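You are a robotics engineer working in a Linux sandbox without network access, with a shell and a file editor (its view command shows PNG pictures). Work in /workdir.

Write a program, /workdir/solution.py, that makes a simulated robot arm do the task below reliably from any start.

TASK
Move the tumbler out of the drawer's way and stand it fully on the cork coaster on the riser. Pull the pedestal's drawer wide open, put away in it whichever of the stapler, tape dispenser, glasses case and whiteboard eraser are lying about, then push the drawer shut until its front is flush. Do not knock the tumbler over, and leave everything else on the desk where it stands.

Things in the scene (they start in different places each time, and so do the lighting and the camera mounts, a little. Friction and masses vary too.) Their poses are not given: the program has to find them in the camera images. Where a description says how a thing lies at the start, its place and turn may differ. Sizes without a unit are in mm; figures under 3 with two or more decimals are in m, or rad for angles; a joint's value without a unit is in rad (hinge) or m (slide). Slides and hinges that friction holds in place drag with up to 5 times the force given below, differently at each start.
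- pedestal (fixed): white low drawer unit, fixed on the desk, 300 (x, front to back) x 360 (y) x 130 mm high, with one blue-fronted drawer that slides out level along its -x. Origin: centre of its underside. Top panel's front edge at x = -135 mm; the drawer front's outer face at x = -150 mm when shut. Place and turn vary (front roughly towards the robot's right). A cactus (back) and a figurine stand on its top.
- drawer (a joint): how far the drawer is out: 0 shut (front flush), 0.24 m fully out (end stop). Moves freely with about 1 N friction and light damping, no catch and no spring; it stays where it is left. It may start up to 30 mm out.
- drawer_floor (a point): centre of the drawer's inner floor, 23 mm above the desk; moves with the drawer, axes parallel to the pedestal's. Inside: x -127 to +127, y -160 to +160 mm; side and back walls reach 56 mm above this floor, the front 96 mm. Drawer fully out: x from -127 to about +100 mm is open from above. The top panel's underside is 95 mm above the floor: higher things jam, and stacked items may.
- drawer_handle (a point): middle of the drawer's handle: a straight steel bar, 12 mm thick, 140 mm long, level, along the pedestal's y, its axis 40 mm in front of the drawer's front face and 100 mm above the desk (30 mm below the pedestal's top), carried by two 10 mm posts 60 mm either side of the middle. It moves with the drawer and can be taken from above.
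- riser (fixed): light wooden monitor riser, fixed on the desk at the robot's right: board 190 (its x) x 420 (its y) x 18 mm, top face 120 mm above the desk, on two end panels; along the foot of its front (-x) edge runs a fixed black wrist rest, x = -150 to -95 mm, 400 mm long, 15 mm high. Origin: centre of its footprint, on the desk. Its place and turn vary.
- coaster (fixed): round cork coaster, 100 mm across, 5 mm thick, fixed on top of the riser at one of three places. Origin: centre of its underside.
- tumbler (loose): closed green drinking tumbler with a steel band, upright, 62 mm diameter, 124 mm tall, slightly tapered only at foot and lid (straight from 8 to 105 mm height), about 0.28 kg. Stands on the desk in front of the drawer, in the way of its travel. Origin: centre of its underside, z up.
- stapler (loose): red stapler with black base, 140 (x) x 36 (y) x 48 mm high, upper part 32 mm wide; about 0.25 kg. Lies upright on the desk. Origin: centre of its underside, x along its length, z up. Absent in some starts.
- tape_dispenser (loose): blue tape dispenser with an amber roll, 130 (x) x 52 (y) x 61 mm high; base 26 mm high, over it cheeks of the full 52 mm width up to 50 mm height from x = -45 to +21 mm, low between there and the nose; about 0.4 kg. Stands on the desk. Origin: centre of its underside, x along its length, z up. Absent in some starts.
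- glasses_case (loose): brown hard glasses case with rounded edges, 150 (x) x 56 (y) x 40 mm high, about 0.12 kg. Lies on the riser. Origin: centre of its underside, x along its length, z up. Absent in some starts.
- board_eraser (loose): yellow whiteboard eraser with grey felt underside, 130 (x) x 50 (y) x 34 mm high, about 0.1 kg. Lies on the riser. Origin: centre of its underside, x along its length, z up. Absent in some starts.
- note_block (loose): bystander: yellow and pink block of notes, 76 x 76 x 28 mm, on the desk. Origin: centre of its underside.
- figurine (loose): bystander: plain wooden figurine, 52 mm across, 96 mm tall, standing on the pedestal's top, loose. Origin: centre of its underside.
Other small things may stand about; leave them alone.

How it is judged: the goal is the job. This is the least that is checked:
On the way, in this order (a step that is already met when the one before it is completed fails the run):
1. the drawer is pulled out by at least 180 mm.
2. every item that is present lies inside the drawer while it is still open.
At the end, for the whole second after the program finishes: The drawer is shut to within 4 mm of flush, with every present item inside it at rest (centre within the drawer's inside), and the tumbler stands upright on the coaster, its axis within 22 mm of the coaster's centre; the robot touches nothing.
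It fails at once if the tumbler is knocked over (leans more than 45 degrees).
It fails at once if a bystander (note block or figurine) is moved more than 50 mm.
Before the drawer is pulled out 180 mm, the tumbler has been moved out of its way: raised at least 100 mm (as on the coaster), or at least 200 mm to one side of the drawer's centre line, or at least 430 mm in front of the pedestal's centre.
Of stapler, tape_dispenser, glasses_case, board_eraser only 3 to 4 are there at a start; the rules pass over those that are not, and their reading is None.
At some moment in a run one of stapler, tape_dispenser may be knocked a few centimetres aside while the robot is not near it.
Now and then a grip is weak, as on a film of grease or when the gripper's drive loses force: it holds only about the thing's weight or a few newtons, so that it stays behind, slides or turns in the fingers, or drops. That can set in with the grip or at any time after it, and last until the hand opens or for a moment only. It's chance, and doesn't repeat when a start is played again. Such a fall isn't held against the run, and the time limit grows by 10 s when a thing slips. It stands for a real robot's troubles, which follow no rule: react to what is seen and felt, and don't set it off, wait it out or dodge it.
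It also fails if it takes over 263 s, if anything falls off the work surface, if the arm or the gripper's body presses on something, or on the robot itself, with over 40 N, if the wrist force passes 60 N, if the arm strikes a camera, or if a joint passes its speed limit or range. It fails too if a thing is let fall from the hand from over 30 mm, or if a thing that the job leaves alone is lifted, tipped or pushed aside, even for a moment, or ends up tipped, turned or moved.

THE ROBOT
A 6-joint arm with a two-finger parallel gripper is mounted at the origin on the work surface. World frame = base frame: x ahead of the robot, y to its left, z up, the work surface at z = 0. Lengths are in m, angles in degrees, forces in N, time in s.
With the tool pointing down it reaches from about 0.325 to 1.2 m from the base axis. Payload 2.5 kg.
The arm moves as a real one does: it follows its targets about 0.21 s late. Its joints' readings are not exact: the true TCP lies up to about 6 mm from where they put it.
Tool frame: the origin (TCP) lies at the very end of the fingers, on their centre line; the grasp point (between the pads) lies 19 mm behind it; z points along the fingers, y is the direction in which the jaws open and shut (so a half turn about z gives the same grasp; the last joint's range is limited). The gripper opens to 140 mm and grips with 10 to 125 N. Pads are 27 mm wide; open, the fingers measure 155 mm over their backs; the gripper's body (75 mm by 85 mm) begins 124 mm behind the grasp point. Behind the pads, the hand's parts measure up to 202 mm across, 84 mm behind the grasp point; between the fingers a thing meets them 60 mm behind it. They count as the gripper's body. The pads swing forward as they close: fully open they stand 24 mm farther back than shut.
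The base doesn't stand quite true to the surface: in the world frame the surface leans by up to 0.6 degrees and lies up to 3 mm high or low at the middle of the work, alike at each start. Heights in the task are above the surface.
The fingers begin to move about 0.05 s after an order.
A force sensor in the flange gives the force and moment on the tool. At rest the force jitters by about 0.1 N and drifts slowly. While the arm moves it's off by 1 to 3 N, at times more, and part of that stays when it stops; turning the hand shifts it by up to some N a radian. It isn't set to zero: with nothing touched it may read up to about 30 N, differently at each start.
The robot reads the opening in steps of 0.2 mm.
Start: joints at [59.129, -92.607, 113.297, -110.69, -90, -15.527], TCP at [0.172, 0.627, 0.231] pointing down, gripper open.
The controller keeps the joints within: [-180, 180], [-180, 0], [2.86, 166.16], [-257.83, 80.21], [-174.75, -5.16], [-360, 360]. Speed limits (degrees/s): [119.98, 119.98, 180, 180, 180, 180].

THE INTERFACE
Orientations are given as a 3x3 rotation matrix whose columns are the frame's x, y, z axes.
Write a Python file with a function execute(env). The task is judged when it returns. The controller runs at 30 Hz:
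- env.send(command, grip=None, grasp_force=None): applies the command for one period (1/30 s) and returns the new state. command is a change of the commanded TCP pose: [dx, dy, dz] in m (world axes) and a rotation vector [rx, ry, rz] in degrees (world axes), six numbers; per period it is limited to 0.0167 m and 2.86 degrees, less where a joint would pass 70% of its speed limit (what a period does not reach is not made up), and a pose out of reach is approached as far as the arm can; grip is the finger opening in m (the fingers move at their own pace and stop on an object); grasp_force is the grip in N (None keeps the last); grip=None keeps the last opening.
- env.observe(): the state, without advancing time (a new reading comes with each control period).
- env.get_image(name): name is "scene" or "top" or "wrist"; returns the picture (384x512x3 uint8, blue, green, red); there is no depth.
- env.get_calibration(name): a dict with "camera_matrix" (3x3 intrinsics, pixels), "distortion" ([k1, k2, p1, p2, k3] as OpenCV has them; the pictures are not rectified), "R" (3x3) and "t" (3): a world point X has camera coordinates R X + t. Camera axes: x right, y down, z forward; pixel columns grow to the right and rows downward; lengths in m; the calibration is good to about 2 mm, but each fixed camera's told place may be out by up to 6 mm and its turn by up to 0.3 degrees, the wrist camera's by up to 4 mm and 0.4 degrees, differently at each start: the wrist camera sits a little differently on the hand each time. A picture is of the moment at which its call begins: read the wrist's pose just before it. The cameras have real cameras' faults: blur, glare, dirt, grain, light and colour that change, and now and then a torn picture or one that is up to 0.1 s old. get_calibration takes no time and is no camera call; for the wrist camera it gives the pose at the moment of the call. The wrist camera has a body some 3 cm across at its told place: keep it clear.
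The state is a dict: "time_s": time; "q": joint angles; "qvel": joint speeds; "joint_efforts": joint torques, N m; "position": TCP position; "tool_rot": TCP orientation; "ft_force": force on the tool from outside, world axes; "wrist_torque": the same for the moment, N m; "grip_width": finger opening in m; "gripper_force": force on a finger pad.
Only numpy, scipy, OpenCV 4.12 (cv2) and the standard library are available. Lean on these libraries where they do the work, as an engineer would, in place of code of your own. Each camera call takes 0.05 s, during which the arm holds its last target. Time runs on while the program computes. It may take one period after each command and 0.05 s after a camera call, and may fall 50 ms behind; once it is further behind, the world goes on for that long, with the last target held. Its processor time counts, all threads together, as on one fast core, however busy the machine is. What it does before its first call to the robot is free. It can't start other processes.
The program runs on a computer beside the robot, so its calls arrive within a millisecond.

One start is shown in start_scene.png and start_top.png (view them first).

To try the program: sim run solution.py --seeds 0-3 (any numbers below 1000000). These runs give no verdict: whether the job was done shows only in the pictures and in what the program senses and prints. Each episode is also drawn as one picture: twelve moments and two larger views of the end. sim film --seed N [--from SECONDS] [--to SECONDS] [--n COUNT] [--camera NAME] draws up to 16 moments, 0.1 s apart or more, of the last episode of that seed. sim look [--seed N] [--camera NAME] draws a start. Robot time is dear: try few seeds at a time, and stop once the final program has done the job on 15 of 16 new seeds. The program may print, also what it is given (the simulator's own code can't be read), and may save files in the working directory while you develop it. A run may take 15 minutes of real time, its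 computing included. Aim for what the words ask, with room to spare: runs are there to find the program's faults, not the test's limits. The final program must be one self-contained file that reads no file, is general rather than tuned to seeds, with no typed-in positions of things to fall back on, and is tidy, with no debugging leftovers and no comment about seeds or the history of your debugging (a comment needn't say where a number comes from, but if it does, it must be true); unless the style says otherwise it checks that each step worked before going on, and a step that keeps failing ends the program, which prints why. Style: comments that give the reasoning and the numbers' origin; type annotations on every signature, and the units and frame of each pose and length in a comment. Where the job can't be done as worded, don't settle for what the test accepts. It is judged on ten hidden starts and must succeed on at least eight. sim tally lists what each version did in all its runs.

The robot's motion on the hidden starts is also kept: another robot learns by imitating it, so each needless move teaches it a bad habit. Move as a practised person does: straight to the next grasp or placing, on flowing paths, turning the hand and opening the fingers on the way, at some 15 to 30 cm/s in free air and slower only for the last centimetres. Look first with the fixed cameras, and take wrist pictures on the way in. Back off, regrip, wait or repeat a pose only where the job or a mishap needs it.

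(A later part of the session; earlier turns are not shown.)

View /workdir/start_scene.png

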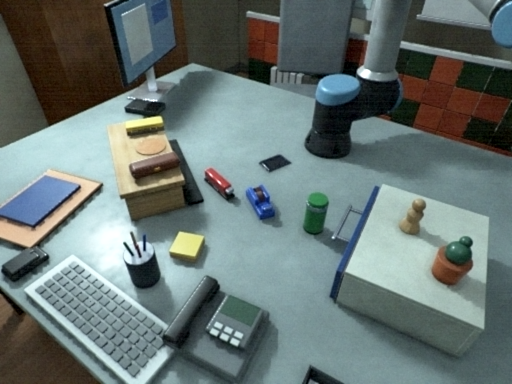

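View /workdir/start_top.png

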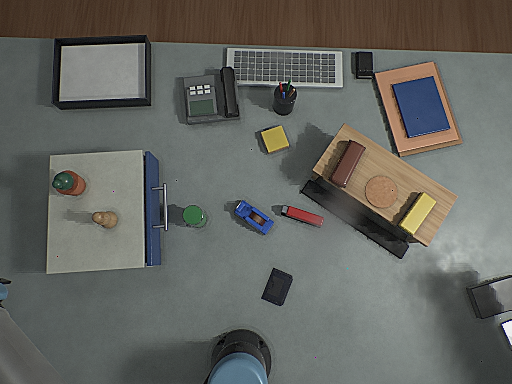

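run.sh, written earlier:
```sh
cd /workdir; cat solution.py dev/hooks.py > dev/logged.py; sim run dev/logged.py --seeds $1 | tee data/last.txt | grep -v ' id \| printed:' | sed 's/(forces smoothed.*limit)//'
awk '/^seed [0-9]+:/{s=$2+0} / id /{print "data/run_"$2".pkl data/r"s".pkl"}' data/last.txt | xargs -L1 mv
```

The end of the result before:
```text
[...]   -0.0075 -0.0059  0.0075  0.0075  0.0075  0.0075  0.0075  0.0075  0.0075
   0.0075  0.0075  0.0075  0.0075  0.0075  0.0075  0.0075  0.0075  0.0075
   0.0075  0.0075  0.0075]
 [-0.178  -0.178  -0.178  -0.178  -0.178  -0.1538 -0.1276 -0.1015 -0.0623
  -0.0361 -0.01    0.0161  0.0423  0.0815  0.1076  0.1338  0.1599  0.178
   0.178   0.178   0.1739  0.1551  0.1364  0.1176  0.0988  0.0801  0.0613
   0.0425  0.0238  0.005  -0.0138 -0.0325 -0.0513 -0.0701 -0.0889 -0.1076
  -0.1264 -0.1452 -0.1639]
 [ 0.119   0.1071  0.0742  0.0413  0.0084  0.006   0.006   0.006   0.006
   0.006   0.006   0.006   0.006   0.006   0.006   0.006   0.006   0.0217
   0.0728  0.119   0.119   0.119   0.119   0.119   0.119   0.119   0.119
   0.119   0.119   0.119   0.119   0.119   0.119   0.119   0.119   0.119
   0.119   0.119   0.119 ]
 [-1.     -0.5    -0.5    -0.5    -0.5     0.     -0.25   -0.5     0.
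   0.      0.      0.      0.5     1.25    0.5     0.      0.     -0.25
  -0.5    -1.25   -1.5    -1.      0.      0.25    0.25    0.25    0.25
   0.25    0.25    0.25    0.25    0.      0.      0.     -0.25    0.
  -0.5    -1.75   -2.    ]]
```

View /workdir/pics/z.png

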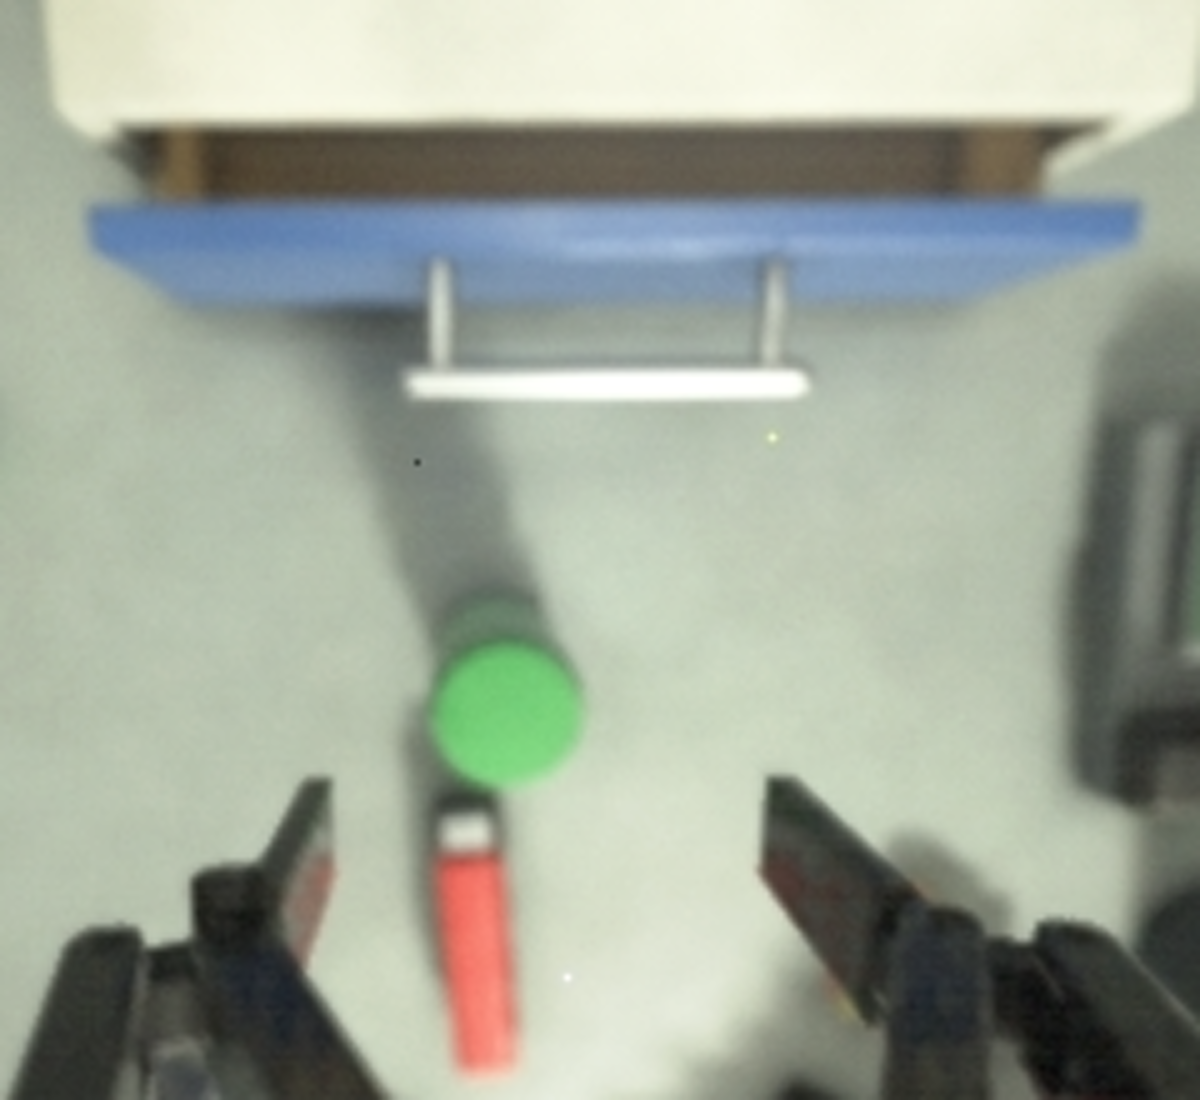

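```bash
cd /workdir; PYTHONPATH=dev python3 - <<'E'
from ed import Ed
with Ed() as r:
    r("(0.015, 0.356, 0.119), BLUE, box(0.015, 0.356,","(0.015, 0.352, 0.119), BLUE, box(0.015, 0.352,")
    r("0.360, 0.129, 0.130)","0.360, 0.118, 0.130)")
    r('STAPLER = Kind("stapler", (0.140, 0.036, 0.048), RED, box(0.124,','# The stapler\'s box is centred on its red arm, and is long enough for the hinge to be at either end.\nSTAPLER = Kind("stapler", (0.160, 0.036, 0.048), RED, box(0.120,')
    r.between("            view.hide(to_world(finger","        if load:",'''            view.hide(to_world(finger, box(0.022, 0.008, 0.003, 0.07)))
            view.hide(np.vstack([to_world(shifted(finger, y=side * 0.014), box(0.024, 0.034, 0.075, 0.09)),
                                 to_world(shifted(pose, y=side * 0.04), box(0.03, 0.07, 0.15, 0.17))]))
        view.hide(to_world(pose, box(0.03, 0.085, 0.14, 0.17)))
''')
    r("CREEP = 0.012               # m/s into a contact: the arm is so stiff that 20 mm/s gives 70 N","CREEP = 0.014               # m/s into a contact: the arm is stiff, and stops 0.1 s after it is told")
    r("ITEM_FORCE = 25.0 ","ITEM_FORCE = 20.0 ")
    r("HANDLE_FORCE = 15.0  # N: the bar may slide along the pads if the pull is slightly askew\n","")
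    r.between("    def take_handle","    # The steps.",'''    def sight_drawer(self) -> None:
        """Measure with the wrist camera how far the drawer is out."""
        pose, view = self.sight(self.desk.front)
        self.desk.note_drawer(view, pose)

    def take_handle(self) -> None:
        """Close the fingers about the drawer's handle from above."""
        robot, desk = self.robot, self.desk
        self.close_in(handle_grasp(desk.front.pose), 0.13, opening=HANDLE_OPENING)
        self.sight_drawer()
        robot.steer(handle_grasp(desk.front.pose))
        robot.run()
        # A millimetre of play: the arm's path is never quite parallel to the slide, and a clamped bar binds.
        robot.set_fingers(BAR + 0.001)

    def leave_handle(self) -> None:
        """Let go of the handle and look at the drawer on the way up."""
        robot = self.robot
        robot.release(HANDLE_OPENING)
        robot.move(at_height(robot.goal, PANEL.size[2] + HEADROOM), NEAR)
        robot.run(lambda: robot.position[2] > HANDLE_Z - 0.01)
        self.sight_drawer()

''')
    r.between("    def sight(self","    def take(self",'''    def sight(self, thing: Thing) -> tuple[Array, View]:
        """A thing's world pose by the wrist camera, and the view that gave it.

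        Pictures are taken without stopping until two agree, which a torn or late one does not.
        """
        poses = []
        for _ in range(5):
            view = self.robot.wrist_view(self.load)
            pose, share = fit([view], thing, 0.015)
            if share > 0.3 and contrast(view, Thing(thing.kind, pose)) > thing.kind.faintest / 2:
                if any(np.linalg.norm(pose[:2] - other[:2]) < 0.004 for other in poses):
                    return pose, view
                poses.append(pose)
            self.robot.step()
            self.robot.step()
        raise Mishap(f"the {thing.kind.name} is not where it should be")

''')
    r('''    def step(self)''','''    def steer(self, pose: Array) -> None:
        """Bend the moves under way so that they end at this world pose."""
        self.move(pose, NEAR, ramp=8, at_once=True)

    def step(self)''')
    r("        self.aim(item, lambda: item_grasp(item))\n","        item.pose = self.sight(item)[0]\n        self.robot.steer(item_grasp(item))\n")
    r("        view = self.aim(tumbler, lambda: grasp(yaw))\n",'''        tumbler.pose, view = self.sight(tumbler)
        robot.steer(grasp(yaw))
        # From here both ends of the drawer's front show, which fixes the drawer's middle for the hand.
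        pose, share = fit([view], desk.front, 0.015)
        if share > 0.6:
            desk.front.pose = pose
''')
    r("        self.aim(desk.coaster, place)\n","        desk.coaster.pose = self.sight(desk.coaster)[0]\n        robot.steer(place())\n")
    r('''    def map_clutter''','''    def note_drawer(self, view: View, seen: Array) -> None:
        """Take in the front's world pose as seen in a view; only its travel along the slide counts."""
        inward = to_local(self.front.pose, seen[:3])[0]
        self.front.pose = shifted(self.front.pose, inward)
        self.out -= inward
        if self.out < 0.05:  # so narrow a gap is measured in one picture, free of the camera's errors
            self.out = self.drawer_out(view, seen)

    def map_clutter''')
    r('''        robot.run()
        robot.release(HANDLE_OPENING)
        robot.move(at_height(robot.goal, PANEL.size[2] + HEADROOM), FAST)
''','''        robot.run()
        self.leave_handle()
        if desk.out < max(out - 0.015, LEAST_PULL - 0.003):
            raise Mishap(f"the drawer came out by only {desk.out * 1000:.0f} mm")
''')
    r('''        robot.release(HANDLE_OPENING)
        robot.move(at_height(robot.goal, PANEL.size[2] + 0.07), FAST)
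''','''        self.leave_handle()
        if desk.out > 0.003:
            raise Mishap(f"the drawer is still {desk.out * 1000:.0f} mm out")
''')
    r('''                raise StepFailed("no recovery")
''','''                self.robot.halt()
                if thing:
                    self.recover(thing)
''')
    r('''    def survey(self)''','''    def recover(self, thing: Thing) -> None:
        """Get clear after a mishap and find out where the thing is now."""
        robot, desk = self.robot, self.desk
        if self.load and robot.width > robot.held_width - 0.008:
            raise StepFailed("still held")
        self.load = None
        robot.release(max(robot.width, HANDLE_OPENING))
        robot.move(at_height(robot.goal, max(robot.goal[2], 0.28)), FAST)
        robot.run()
        views = [robot.wrist_view(), *robot.fixed_views(3)]
        finds = [locate(views, thing.kind, at_height(robot.goal, z), 0.25, allowed)
                 for z, allowed in ((0.0, desk.on_desk), (RISER.size[2], desk.on_riser), (FLOOR_Z, desk.in_drawer))]
        print([(f.pose*1000, s) for f, s in finds])
        thing.pose = max(finds, key=lambda find: find[1])[0].pose

    def survey(self)''')
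s=open('dev/hooks.py').read()
s=s.replace("""n=len(E.fits); r=s0(s,thing,*a,**k)
        print(""","""n=len(E.fits); r=[None]
        try: r=s0(s,thing,*a,**k); return r
        finally: print(""").replace("""[2]:.3f}'); return r""","""[2]:.3f}')""").replace("    g0=Robot","""    n0=Desk.note_drawer
    def nd(s,*a): o=s.out; n0(s,*a); print(f'      out {o*1e3:.1f} -> {s.out*1e3:.1f}')
    Desk.note_drawer=nd
    g0=Robot""")
open('dev/hooks.py','w').write(s)
E
bash dev/run.sh 0,9; python3 dev/wr.py 0,9
```

View /workdir/pics/w.png

```text
seed 0: ran (70.83 s, 1.66 s of it while the program computed)
  peaks : {'wrist_N': 36.39, 'joint_speed': 0.38}
    [0.0] look over the desk
    To put away: stapler, tape dispenser, glasses case, eraser
    [1.3] stand the tumbler on the coaster
       [4.4] see tumbler  [ -7.6  -4.7 -24.5] 0.84 [ -8.8  -6.5 -24. ] 0.76 z 0.216
       [8.9] see coaster  [-1.5  4.  -1.5] 0.60 [-1.5  3.9 -1. ] 0.60 z 0.236
       [9.9] contact [ 653.1 -271.   182.5] [ 0.2 -0.2  7.5] left 11 w 61.0
    [10.2] open the drawer
       [13.3] see drawer front  [-0.6  0.9  0.2] 0.54 [-0.2  0.4  0.2] 0.46 z 0.209
          out 24.7 -> 28.7
       [17.3] see drawer front  [ 0.4 -1.   0.8] 0.38 [ 0.3 -0.3  0.4] 0.38 z 0.100
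          out 232.0 -> 232.3
    [17.3] put away the stapler
       [19.5] see stapler  [-7.4 -1.5  1.1] 0.86 [-8.3 -1.5  2.1] 0.88 z 0.145
       [24.7] contact [632.9 186.   45.2] [-4.9 -0.4 18.2] left 22 w 31.5
    [24.9] put away the tape dispenser
       [27.7] see tape dispenser  [-5.3  3.2  0.4] 0.91 [-4.3  3.3  0.3] 0.69 z 0.135
       [33.0] contact [562.  181.2  46.8] [-9.1 -0.9 32.5] left 24 w 51.3
    [33.2] put away the eraser
       [36.7] see eraser  [-2.9  1.7 -0.6] 1.00 [-3.2 -0.5 -0.3] 0.96 z 0.258
    While trying to put away the eraser: it slipped out of the fingers.
    [(array([ 757. , -228. ,    0. ,  770.7]), np.float64(0.0034778691327665002)), (array([ 632. , -311.5,  120. ,  960.2]), np.float64(0.03727413204795448)), (array([ 560.9, -397.8,   23. ,  782.4]), np.float64(0.031989891761681065))]
       [42.6] see eraser NONE [20.8 -0.3 11. ] 0.21 [12.2  0.1  3.9] 0.23 [ 9.8  0.  -0.3] 0.21 [11.2 -1.   0.5] 0.19 [ 8.9 -0.6 -2. ] 0.19 z 0.239
    While trying to put away the eraser: the eraser is not where it should be.
    [(array([654.3, -88.9,   0. , -73.9]), np.float64(0.0029360889526627346)), (array([ 580.6, -370.7,  120. , 2301. ]), np.float64(0.06138741959274435)), (array([ 632.5, -293.1,   23. ,  145.1]), np.float64(0.0007662052811550288))]
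       [45.9] see eraser  [-0.7 -5.   5.7] 1.00 [ 1.2 -1.6  1.3] 1.00 z 0.271
       [52.3] contact [486.8 192.2  39.1] [-6.1 -1.6 21.5] left 24 w 49.1
    [52.5] put away the glasses case
       [56.0] see glasses case  [  1.2 -13.4   1.9] 0.79 [-0.5 -0.9  0.8] 0.79 [-2.6  0.5  0.9] 0.66 z 0.238
       [61.7] contact [411.2 213.4  40. ] [-4.1 -2.1 18.2] left 25 w 55.1
    [61.9] shut the drawer
       [64.1] see drawer front  [ 0.7  2.4 -0.3] 0.64 [0.4 2.9 0.2] 0.53 z 0.203
          out 232.3 -> 229.3
       [67.8] contact [526.1 259.6  83.2] [-1.5 -8.3  4.7] left 32 w 13.1
       [68.7] see drawer front  [ 1.4 -8.6  0.8] 0.40 [ 1.1 -8.7  0.8] 0.36 z 0.100
          out 0.0 -> 2.6
    Done.
seed 9: ran (5.76 s, 3.26 s of it while the program computed)
  peaks : {'wrist_N': 0.03, 'joint_speed': 0.0}
    [0.0] look over the desk
    While trying to look over the desk: the coaster is not to be seen.
    While trying to look over the desk: the coaster is not to be seen.
    While trying to look over the desk: the coaster is not to be seen.
    While trying to look over the desk: the coaster is not to be seen.
    Stopped: could not look over the desk in 4 tries.
seed 0 drawn, picture: /workdir/pics/film_31_0.png
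2 run
```

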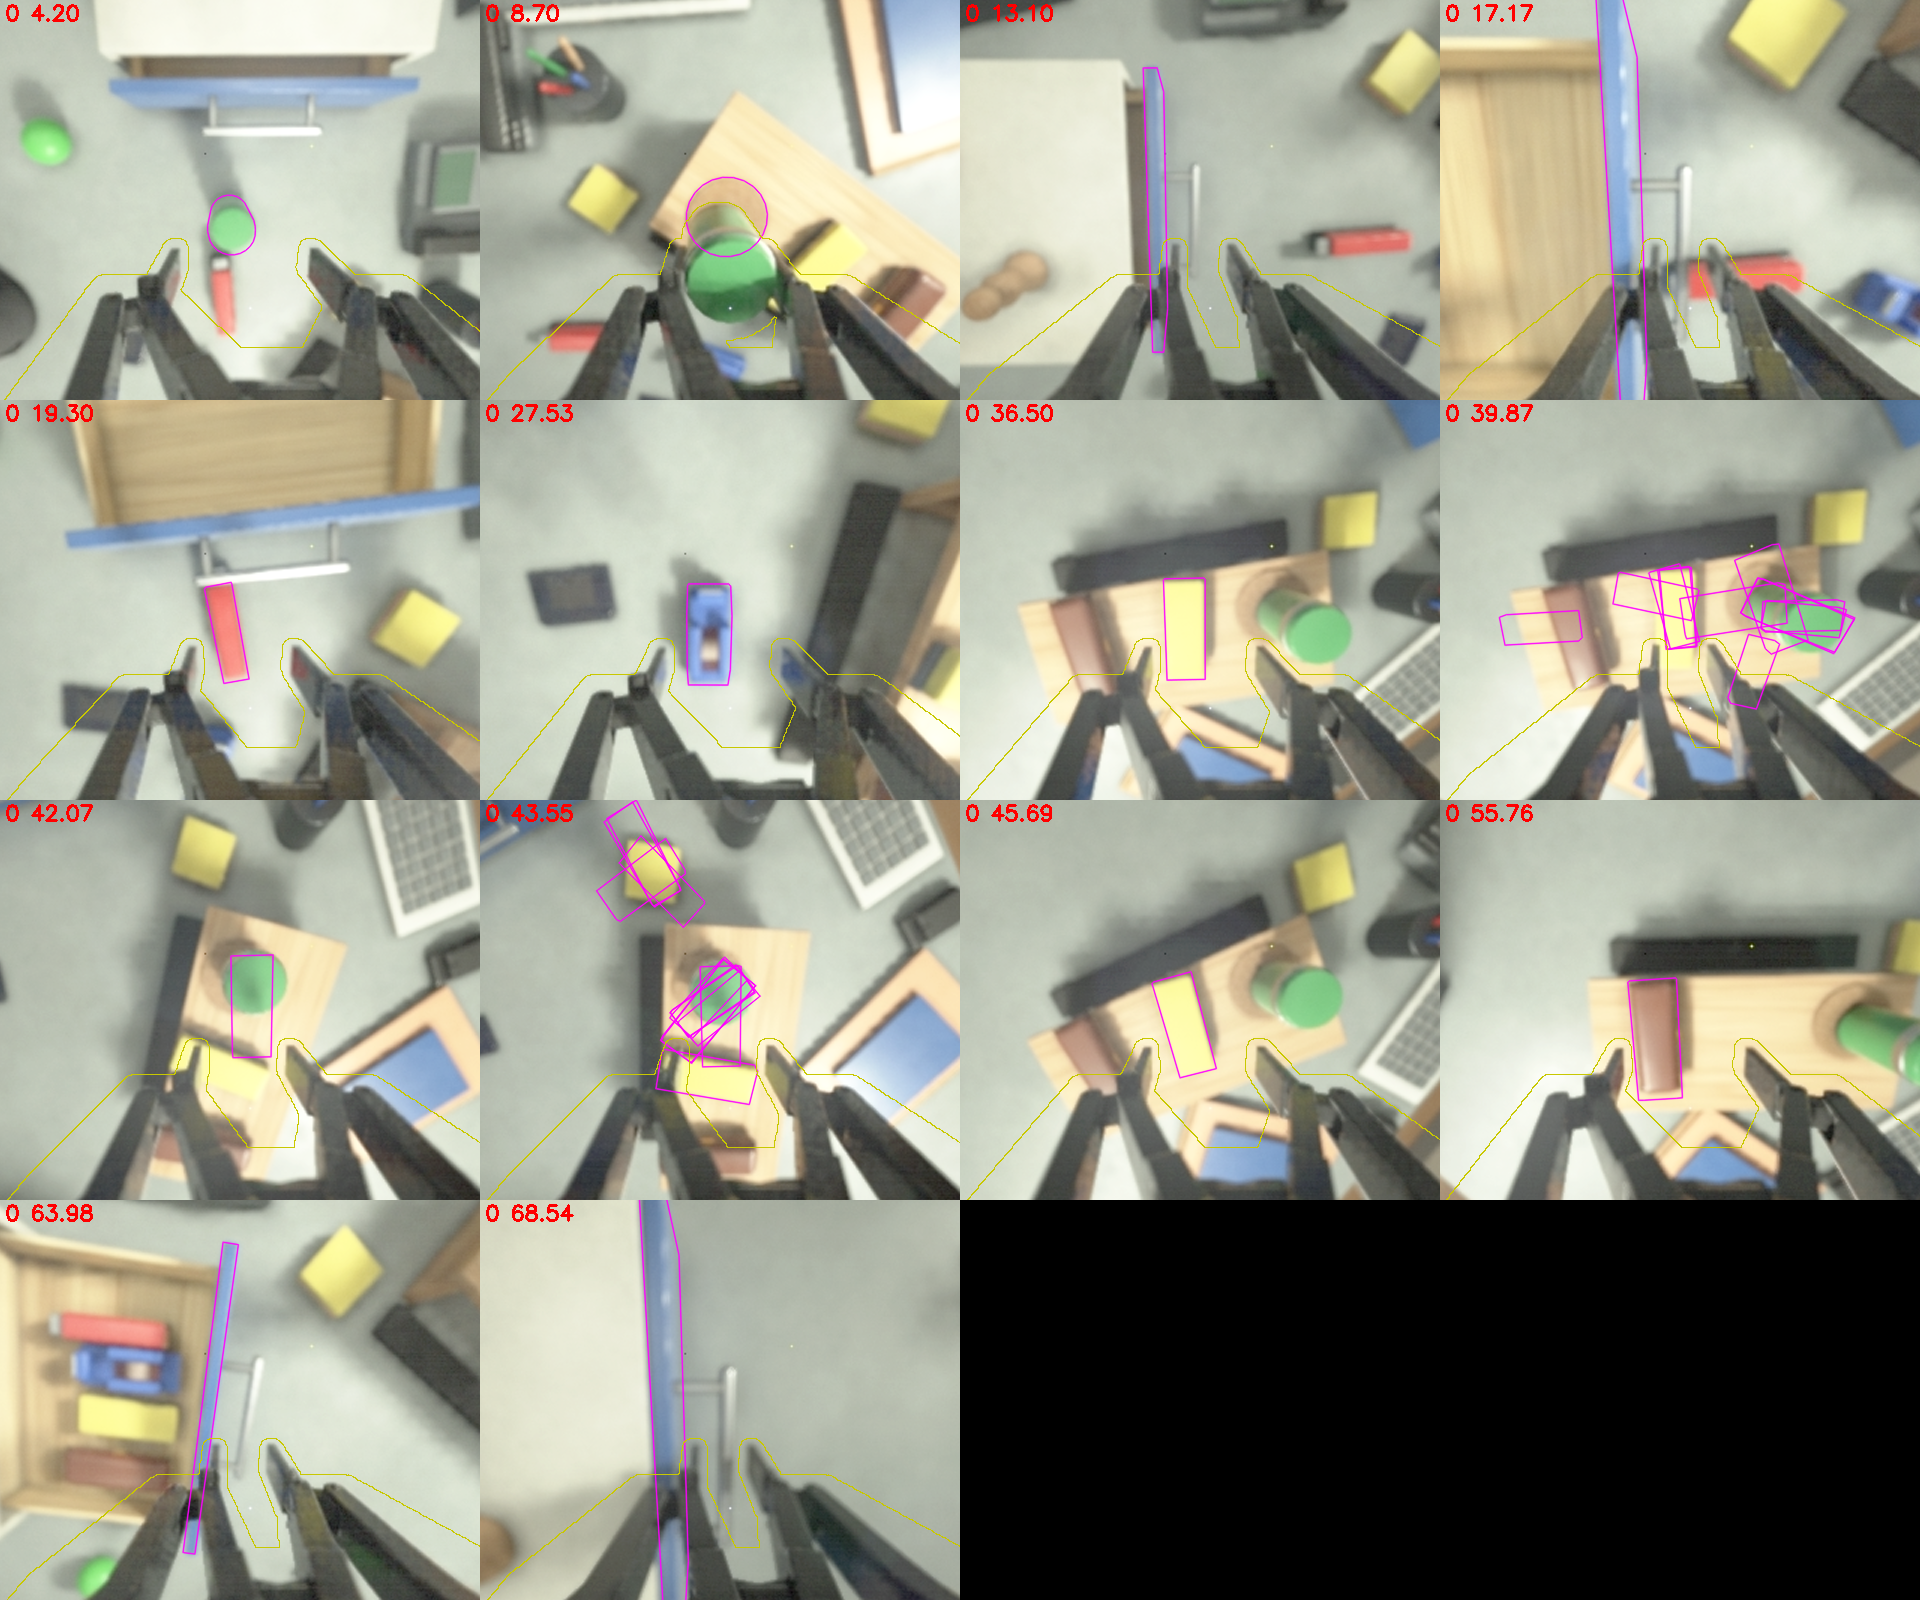

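```bash
cd /workdir; python3 dev/lg.py 0 37.9 39.6 2; python3 dev/lg.py 0 67.0 68.3 2; cat > dev/dim.py <<'E'
import pickle,sys; sys.path.insert(0,'.')
from solution import *
import solution
np.set_printoptions(precision=4,suppress=True)
log,ims,fits=pickle.load(open('data/r0.pkl','rb'))
LIP=Kind('l',(0,0,0),WHITE,box(.08,.28,.118,.13))
fr=[f for f in fits if f[1]=='drawer front']
for f in fr+[(0,0,0,0,fr[0][3])]:
    i=f[0];v=View(ims[i][3],ims[i][2])
    if i:v.usable=f[6]
    if 15<ims[i][1]['time_s']<66:continue
    pa,q=fit([v],Thing(LIP,shifted(f[4],.0475+.012)),.02);print(ims[i][1]['time_s'],to_local(f[4],to_world(pa,[(-.04,0,0),(-.04,-.08,0)]))[:,0]-.0075,q)
log,ims,fits=pickle.load(open('data/r9.pkl','rb'))
V=[View(np.median([m[3] for m in ims[k:k+3]],0).astype('uint8'),ims[k][2]) for k in (0,3)]
L=solution.locate
def loc(*a):
    r=L(*a);print(a[1].name,r[0].pose,r[1]);return r
solution.locate=loc
try:Desk(V)
except Mishap:pass
cv2.imwrite('pics/z.png',cv2.resize(np.vstack([np.hstack([f(V[0])[100:260,280:470],f(V[1])[90:250,60:250]]) for f in (lambda v:np.exp(v.log)-15,lambda v:np.dstack([v.score(CORK)*400+100]*3))]).clip(0,255).astype('uint8'),None,fx=3,fy=3))
E
python3 dev/dim.py
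```

View /workdir/pics/z.png

```text
37.93 [ 582.3 -373.6  132.7] [-7.1 -2.1 -0.5] [ 1.9  2.2  0.5] 82.6 0.0
38.00 [ 582.3 -373.7  131.9] [-6.7 -1.9 -0.6] [ 1.8  2.1  0.4] 82.6 0.0
38.07 [ 582.3 -373.7  131.5] [-7.3 -1.7 -0.7] [ 1.9  2.2  0.3] 72.7 0.0
38.13 [ 582.3 -373.7  131.2] [-7.1 -2.5 -0.8] [ 1.6  2.1  0.4] 56.0 0.0
38.20 [ 582.5 -373.9  131.4] [-6.6 -2.7  3.2] [ 1.3  1.8  0.4] 49.1 21.4
38.27 [ 582.5 -373.9  131.3] [-6.9 -2.4  3.9] [ 3.4  4.9  0.5] 49.1 21.4
38.33 [ 582.5 -373.9  131.3] [-5.  -2.4  0.9] [ 2.1  0.5  0.3] 49.1 21.1
38.40 [ 582.4 -373.8  131.4] [-6.1 -3.  -0.2] [ 1.9  1.2  0.4] 49.4 15.2
38.47 [ 582.3 -373.6  131.9] [-6.5 -2.8 -1. ] [ 1.5  1.9  0.4] 49.8 3.6
38.53 [ 582.2 -373.5  133.9] [-6.7 -2.  -1.2] [ 1.9  1.9  0.4] 49.8 3.1
38.60 [ 582.1 -373.5  138.5] [-7.8 -2.5 -3.1] [ 1.3  2.5  0.3] 49.8 2.8
38.67 [ 582.2 -373.5  146. ] [-7.3 -1.6 -2.8] [ 1.5  2.6  0.4] 49.8 2.0
38.73 [ 582.3 -373.6  156.5] [-6.3 -1.5 -1.7] [ 1.9  2.   0.4] 34.7 0.0
38.80 [ 582.4 -373.8  169.1] [-5.9 -1.7 -0.2] [ 2.1  2.3  0.4] 16.6 0.0
38.87 [ 582.7 -374.1  180.7] [-7.  -2.1  0.9] [ 1.7  1.9  0.4] 32.7 0.0
38.93 [ 582.8 -374.2  188.3] [-6.6 -1.6 -0.1] [ 1.9  1.9  0.4] 37.9 0.0
39.00 [ 582.7 -374.   192.5] [-7.4 -2.1  0.7] [ 1.9  2.3  0.4] 37.9 0.0
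39.07 [ 582.5 -373.9  194.9] [-7.5 -1.6 -0.4] [ 1.9  2.4  0.4] 37.9 0.0
39.13 [ 582.4 -373.8  197. ] [-6.9 -1.3 -1.3] [ 2.2  2.1  0.3] 37.9 0.0
39.20 [ 582.3 -373.6  200.2] [-7.5 -2.  -2.5] [ 1.8  2.1  0.5] 37.9 0.0
39.27 [ 582.2 -373.6  206. ] [-7.1 -2.2 -2.4] [ 1.7  2.2  0.4] 37.9 0.0
39.33 [ 582.2 -373.6  215.2] [-7.4 -0.2 -1.3] [ 2.2  2.2  0.5] 37.9 0.0
39.40 [ 582.4 -373.7  227.3] [-6.5 -3.6 -0.6] [ 1.4  1.8  0.5] 37.9 0.0
39.47 [ 582.6 -373.9  240.7] [-8.3 -1.7 -0.6] [ 1.7  2.2  0.5] 37.9 0.0
39.53 [ 582.7 -374.1  253.3] [-6.6 -2.   0.3] [ 1.8  1.9  0.5] 37.9 0.0
39.60 [ 582.8 -374.1  263.5] [-7.2 -1.9  1.2] [ 1.6  2.3  0.4] 37.9 0.0
67.01 [ 515.6  186.    83.2] [  4.7 -11.    2.5] [-12.6   3.9   0.5] 13.1 1.4
67.08 [ 517.1  196.4   83.2] [  6.1 -10.7   1.6] [-12.3   3.2   0.3] 13.1 1.4
67.14 [ 518.7  206.8   83.2] [  6.3 -10.2   1.8] [-12.5   2.8   0.4] 13.1 1.4
67.21 [ 520.2  217.2   83.2] [ 5.5 -9.9  2.5] [-12.    2.5   0.5] 13.1 1.3
67.28 [ 521.6  227.1   83.2] [ 4.8 -9.6  1.9] [-10.7   1.6   0.5] 13.1 1.2
67.34 [ 522.9  236.    83.2] [ 5.7 -9.8  1.6] [-9.6  0.   0.5] 13.1 1.0
67.41 [ 523.9  243.3   83.3] [ 6.2 -8.3  1.6] [-8.2 -0.9  0.6] 13.1 0.9
67.47 [ 524.6  248.7   83.2] [ 5.7 -8.6  1.3] [-8.4 -1.2  0.6] 12.9 0.9
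67.54 [ 525.1  252.4   83.2] [ 5.7 -9.8  0.6] [-9.5 -1.6  0.5] 13.1 1.0
67.61 [ 525.5  254.9   83.2] [ 6.1 -9.4  1.1] [-10.   -1.8   0.6] 13.1 1.0
67.67 [ 525.7  256.6   83.2] [  7.3 -10.7   0.9] [-10.7  -1.9   0.4] 13.1 1.1
67.74 [ 525.9  258.    83.2] [  6.8 -10.1   1.7] [-11.   -1.7   0.4] 13.1 1.1
67.81 [ 526.1  259.2   83.2] [  7.1 -10.    1.3] [-10.8  -1.7   0.5] 13.1 1.1
67.88 [ 526.2  259.7   83.1] [  2.1 -23.2   9.3] [-56.9  14.4  -0. ] 13.1 8.0
67.94 [ 526.2  259.8   83.2] [  0.8 -24.9   9.3] [-61.7  17.2   0.1] 13.1 8.8
68.01 [ 526.2  259.6   83.2] [ 5.1 -7.4 -0.1] [-2.1  1.1  0.5] 15.4 0.0
68.08 [ 526.1  259.9   83.3] [ 5.3 -7.4  0.2] [-2.7  0.7  0.5] 31.2 0.0
68.14 [ 526.1  259.6   83.3] [ 5.2 -7.6 -0.2] [-2.9  0.7  0.5] 37.9 0.0
68.21 [ 526.1  259.5   83.3] [ 5.6 -7.7  0.1] [-2.9  0.6  0.5] 37.9 0.0
68.28 [ 526.1  259.3   83.4] [ 5.5 -7.6 -0.4] [-3.   0.7  0.4] 37.9 0.0
4.3167 [0.022  0.0219] 0.35
13.1 [0.0212 0.0211] 0.275
13.2167 [0.0216 0.0215] 0.2625
68.5417 [0.0013 0.0005] 0.225
68.6583 [0.0013 0.0004] 0.225
0.0 [0.023  0.0232] 0.4
riser [ 0.5983 -0.408   0.      2.5284] 0.14453159406763733
drawer front [0.6469 0.169  0.     1.6812] 0.1427997327588964
tumbler [0.5869 0.0371 0.     0.9553] 0.32221160177316055
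note block [ 0.725  -0.1396  0.     -0.0923] 0.453693686175975
stapler [ 0.3562 -0.3347  0.      1.5388] 0.3479282579990104
tape dispenser [ 0.5006 -0.1203  0.      1.0574] 0.39335144090675744
glasses case [ 0.5848 -0.3974  0.12    2.6382] 0.07565706451198276
eraser [ 0.6246 -0.2989  0.12   -0.044 ] 0.00010844218544662004
coaster [ 0.4935 -0.4969  0.12    0.0643] 0.009162805046187715
```

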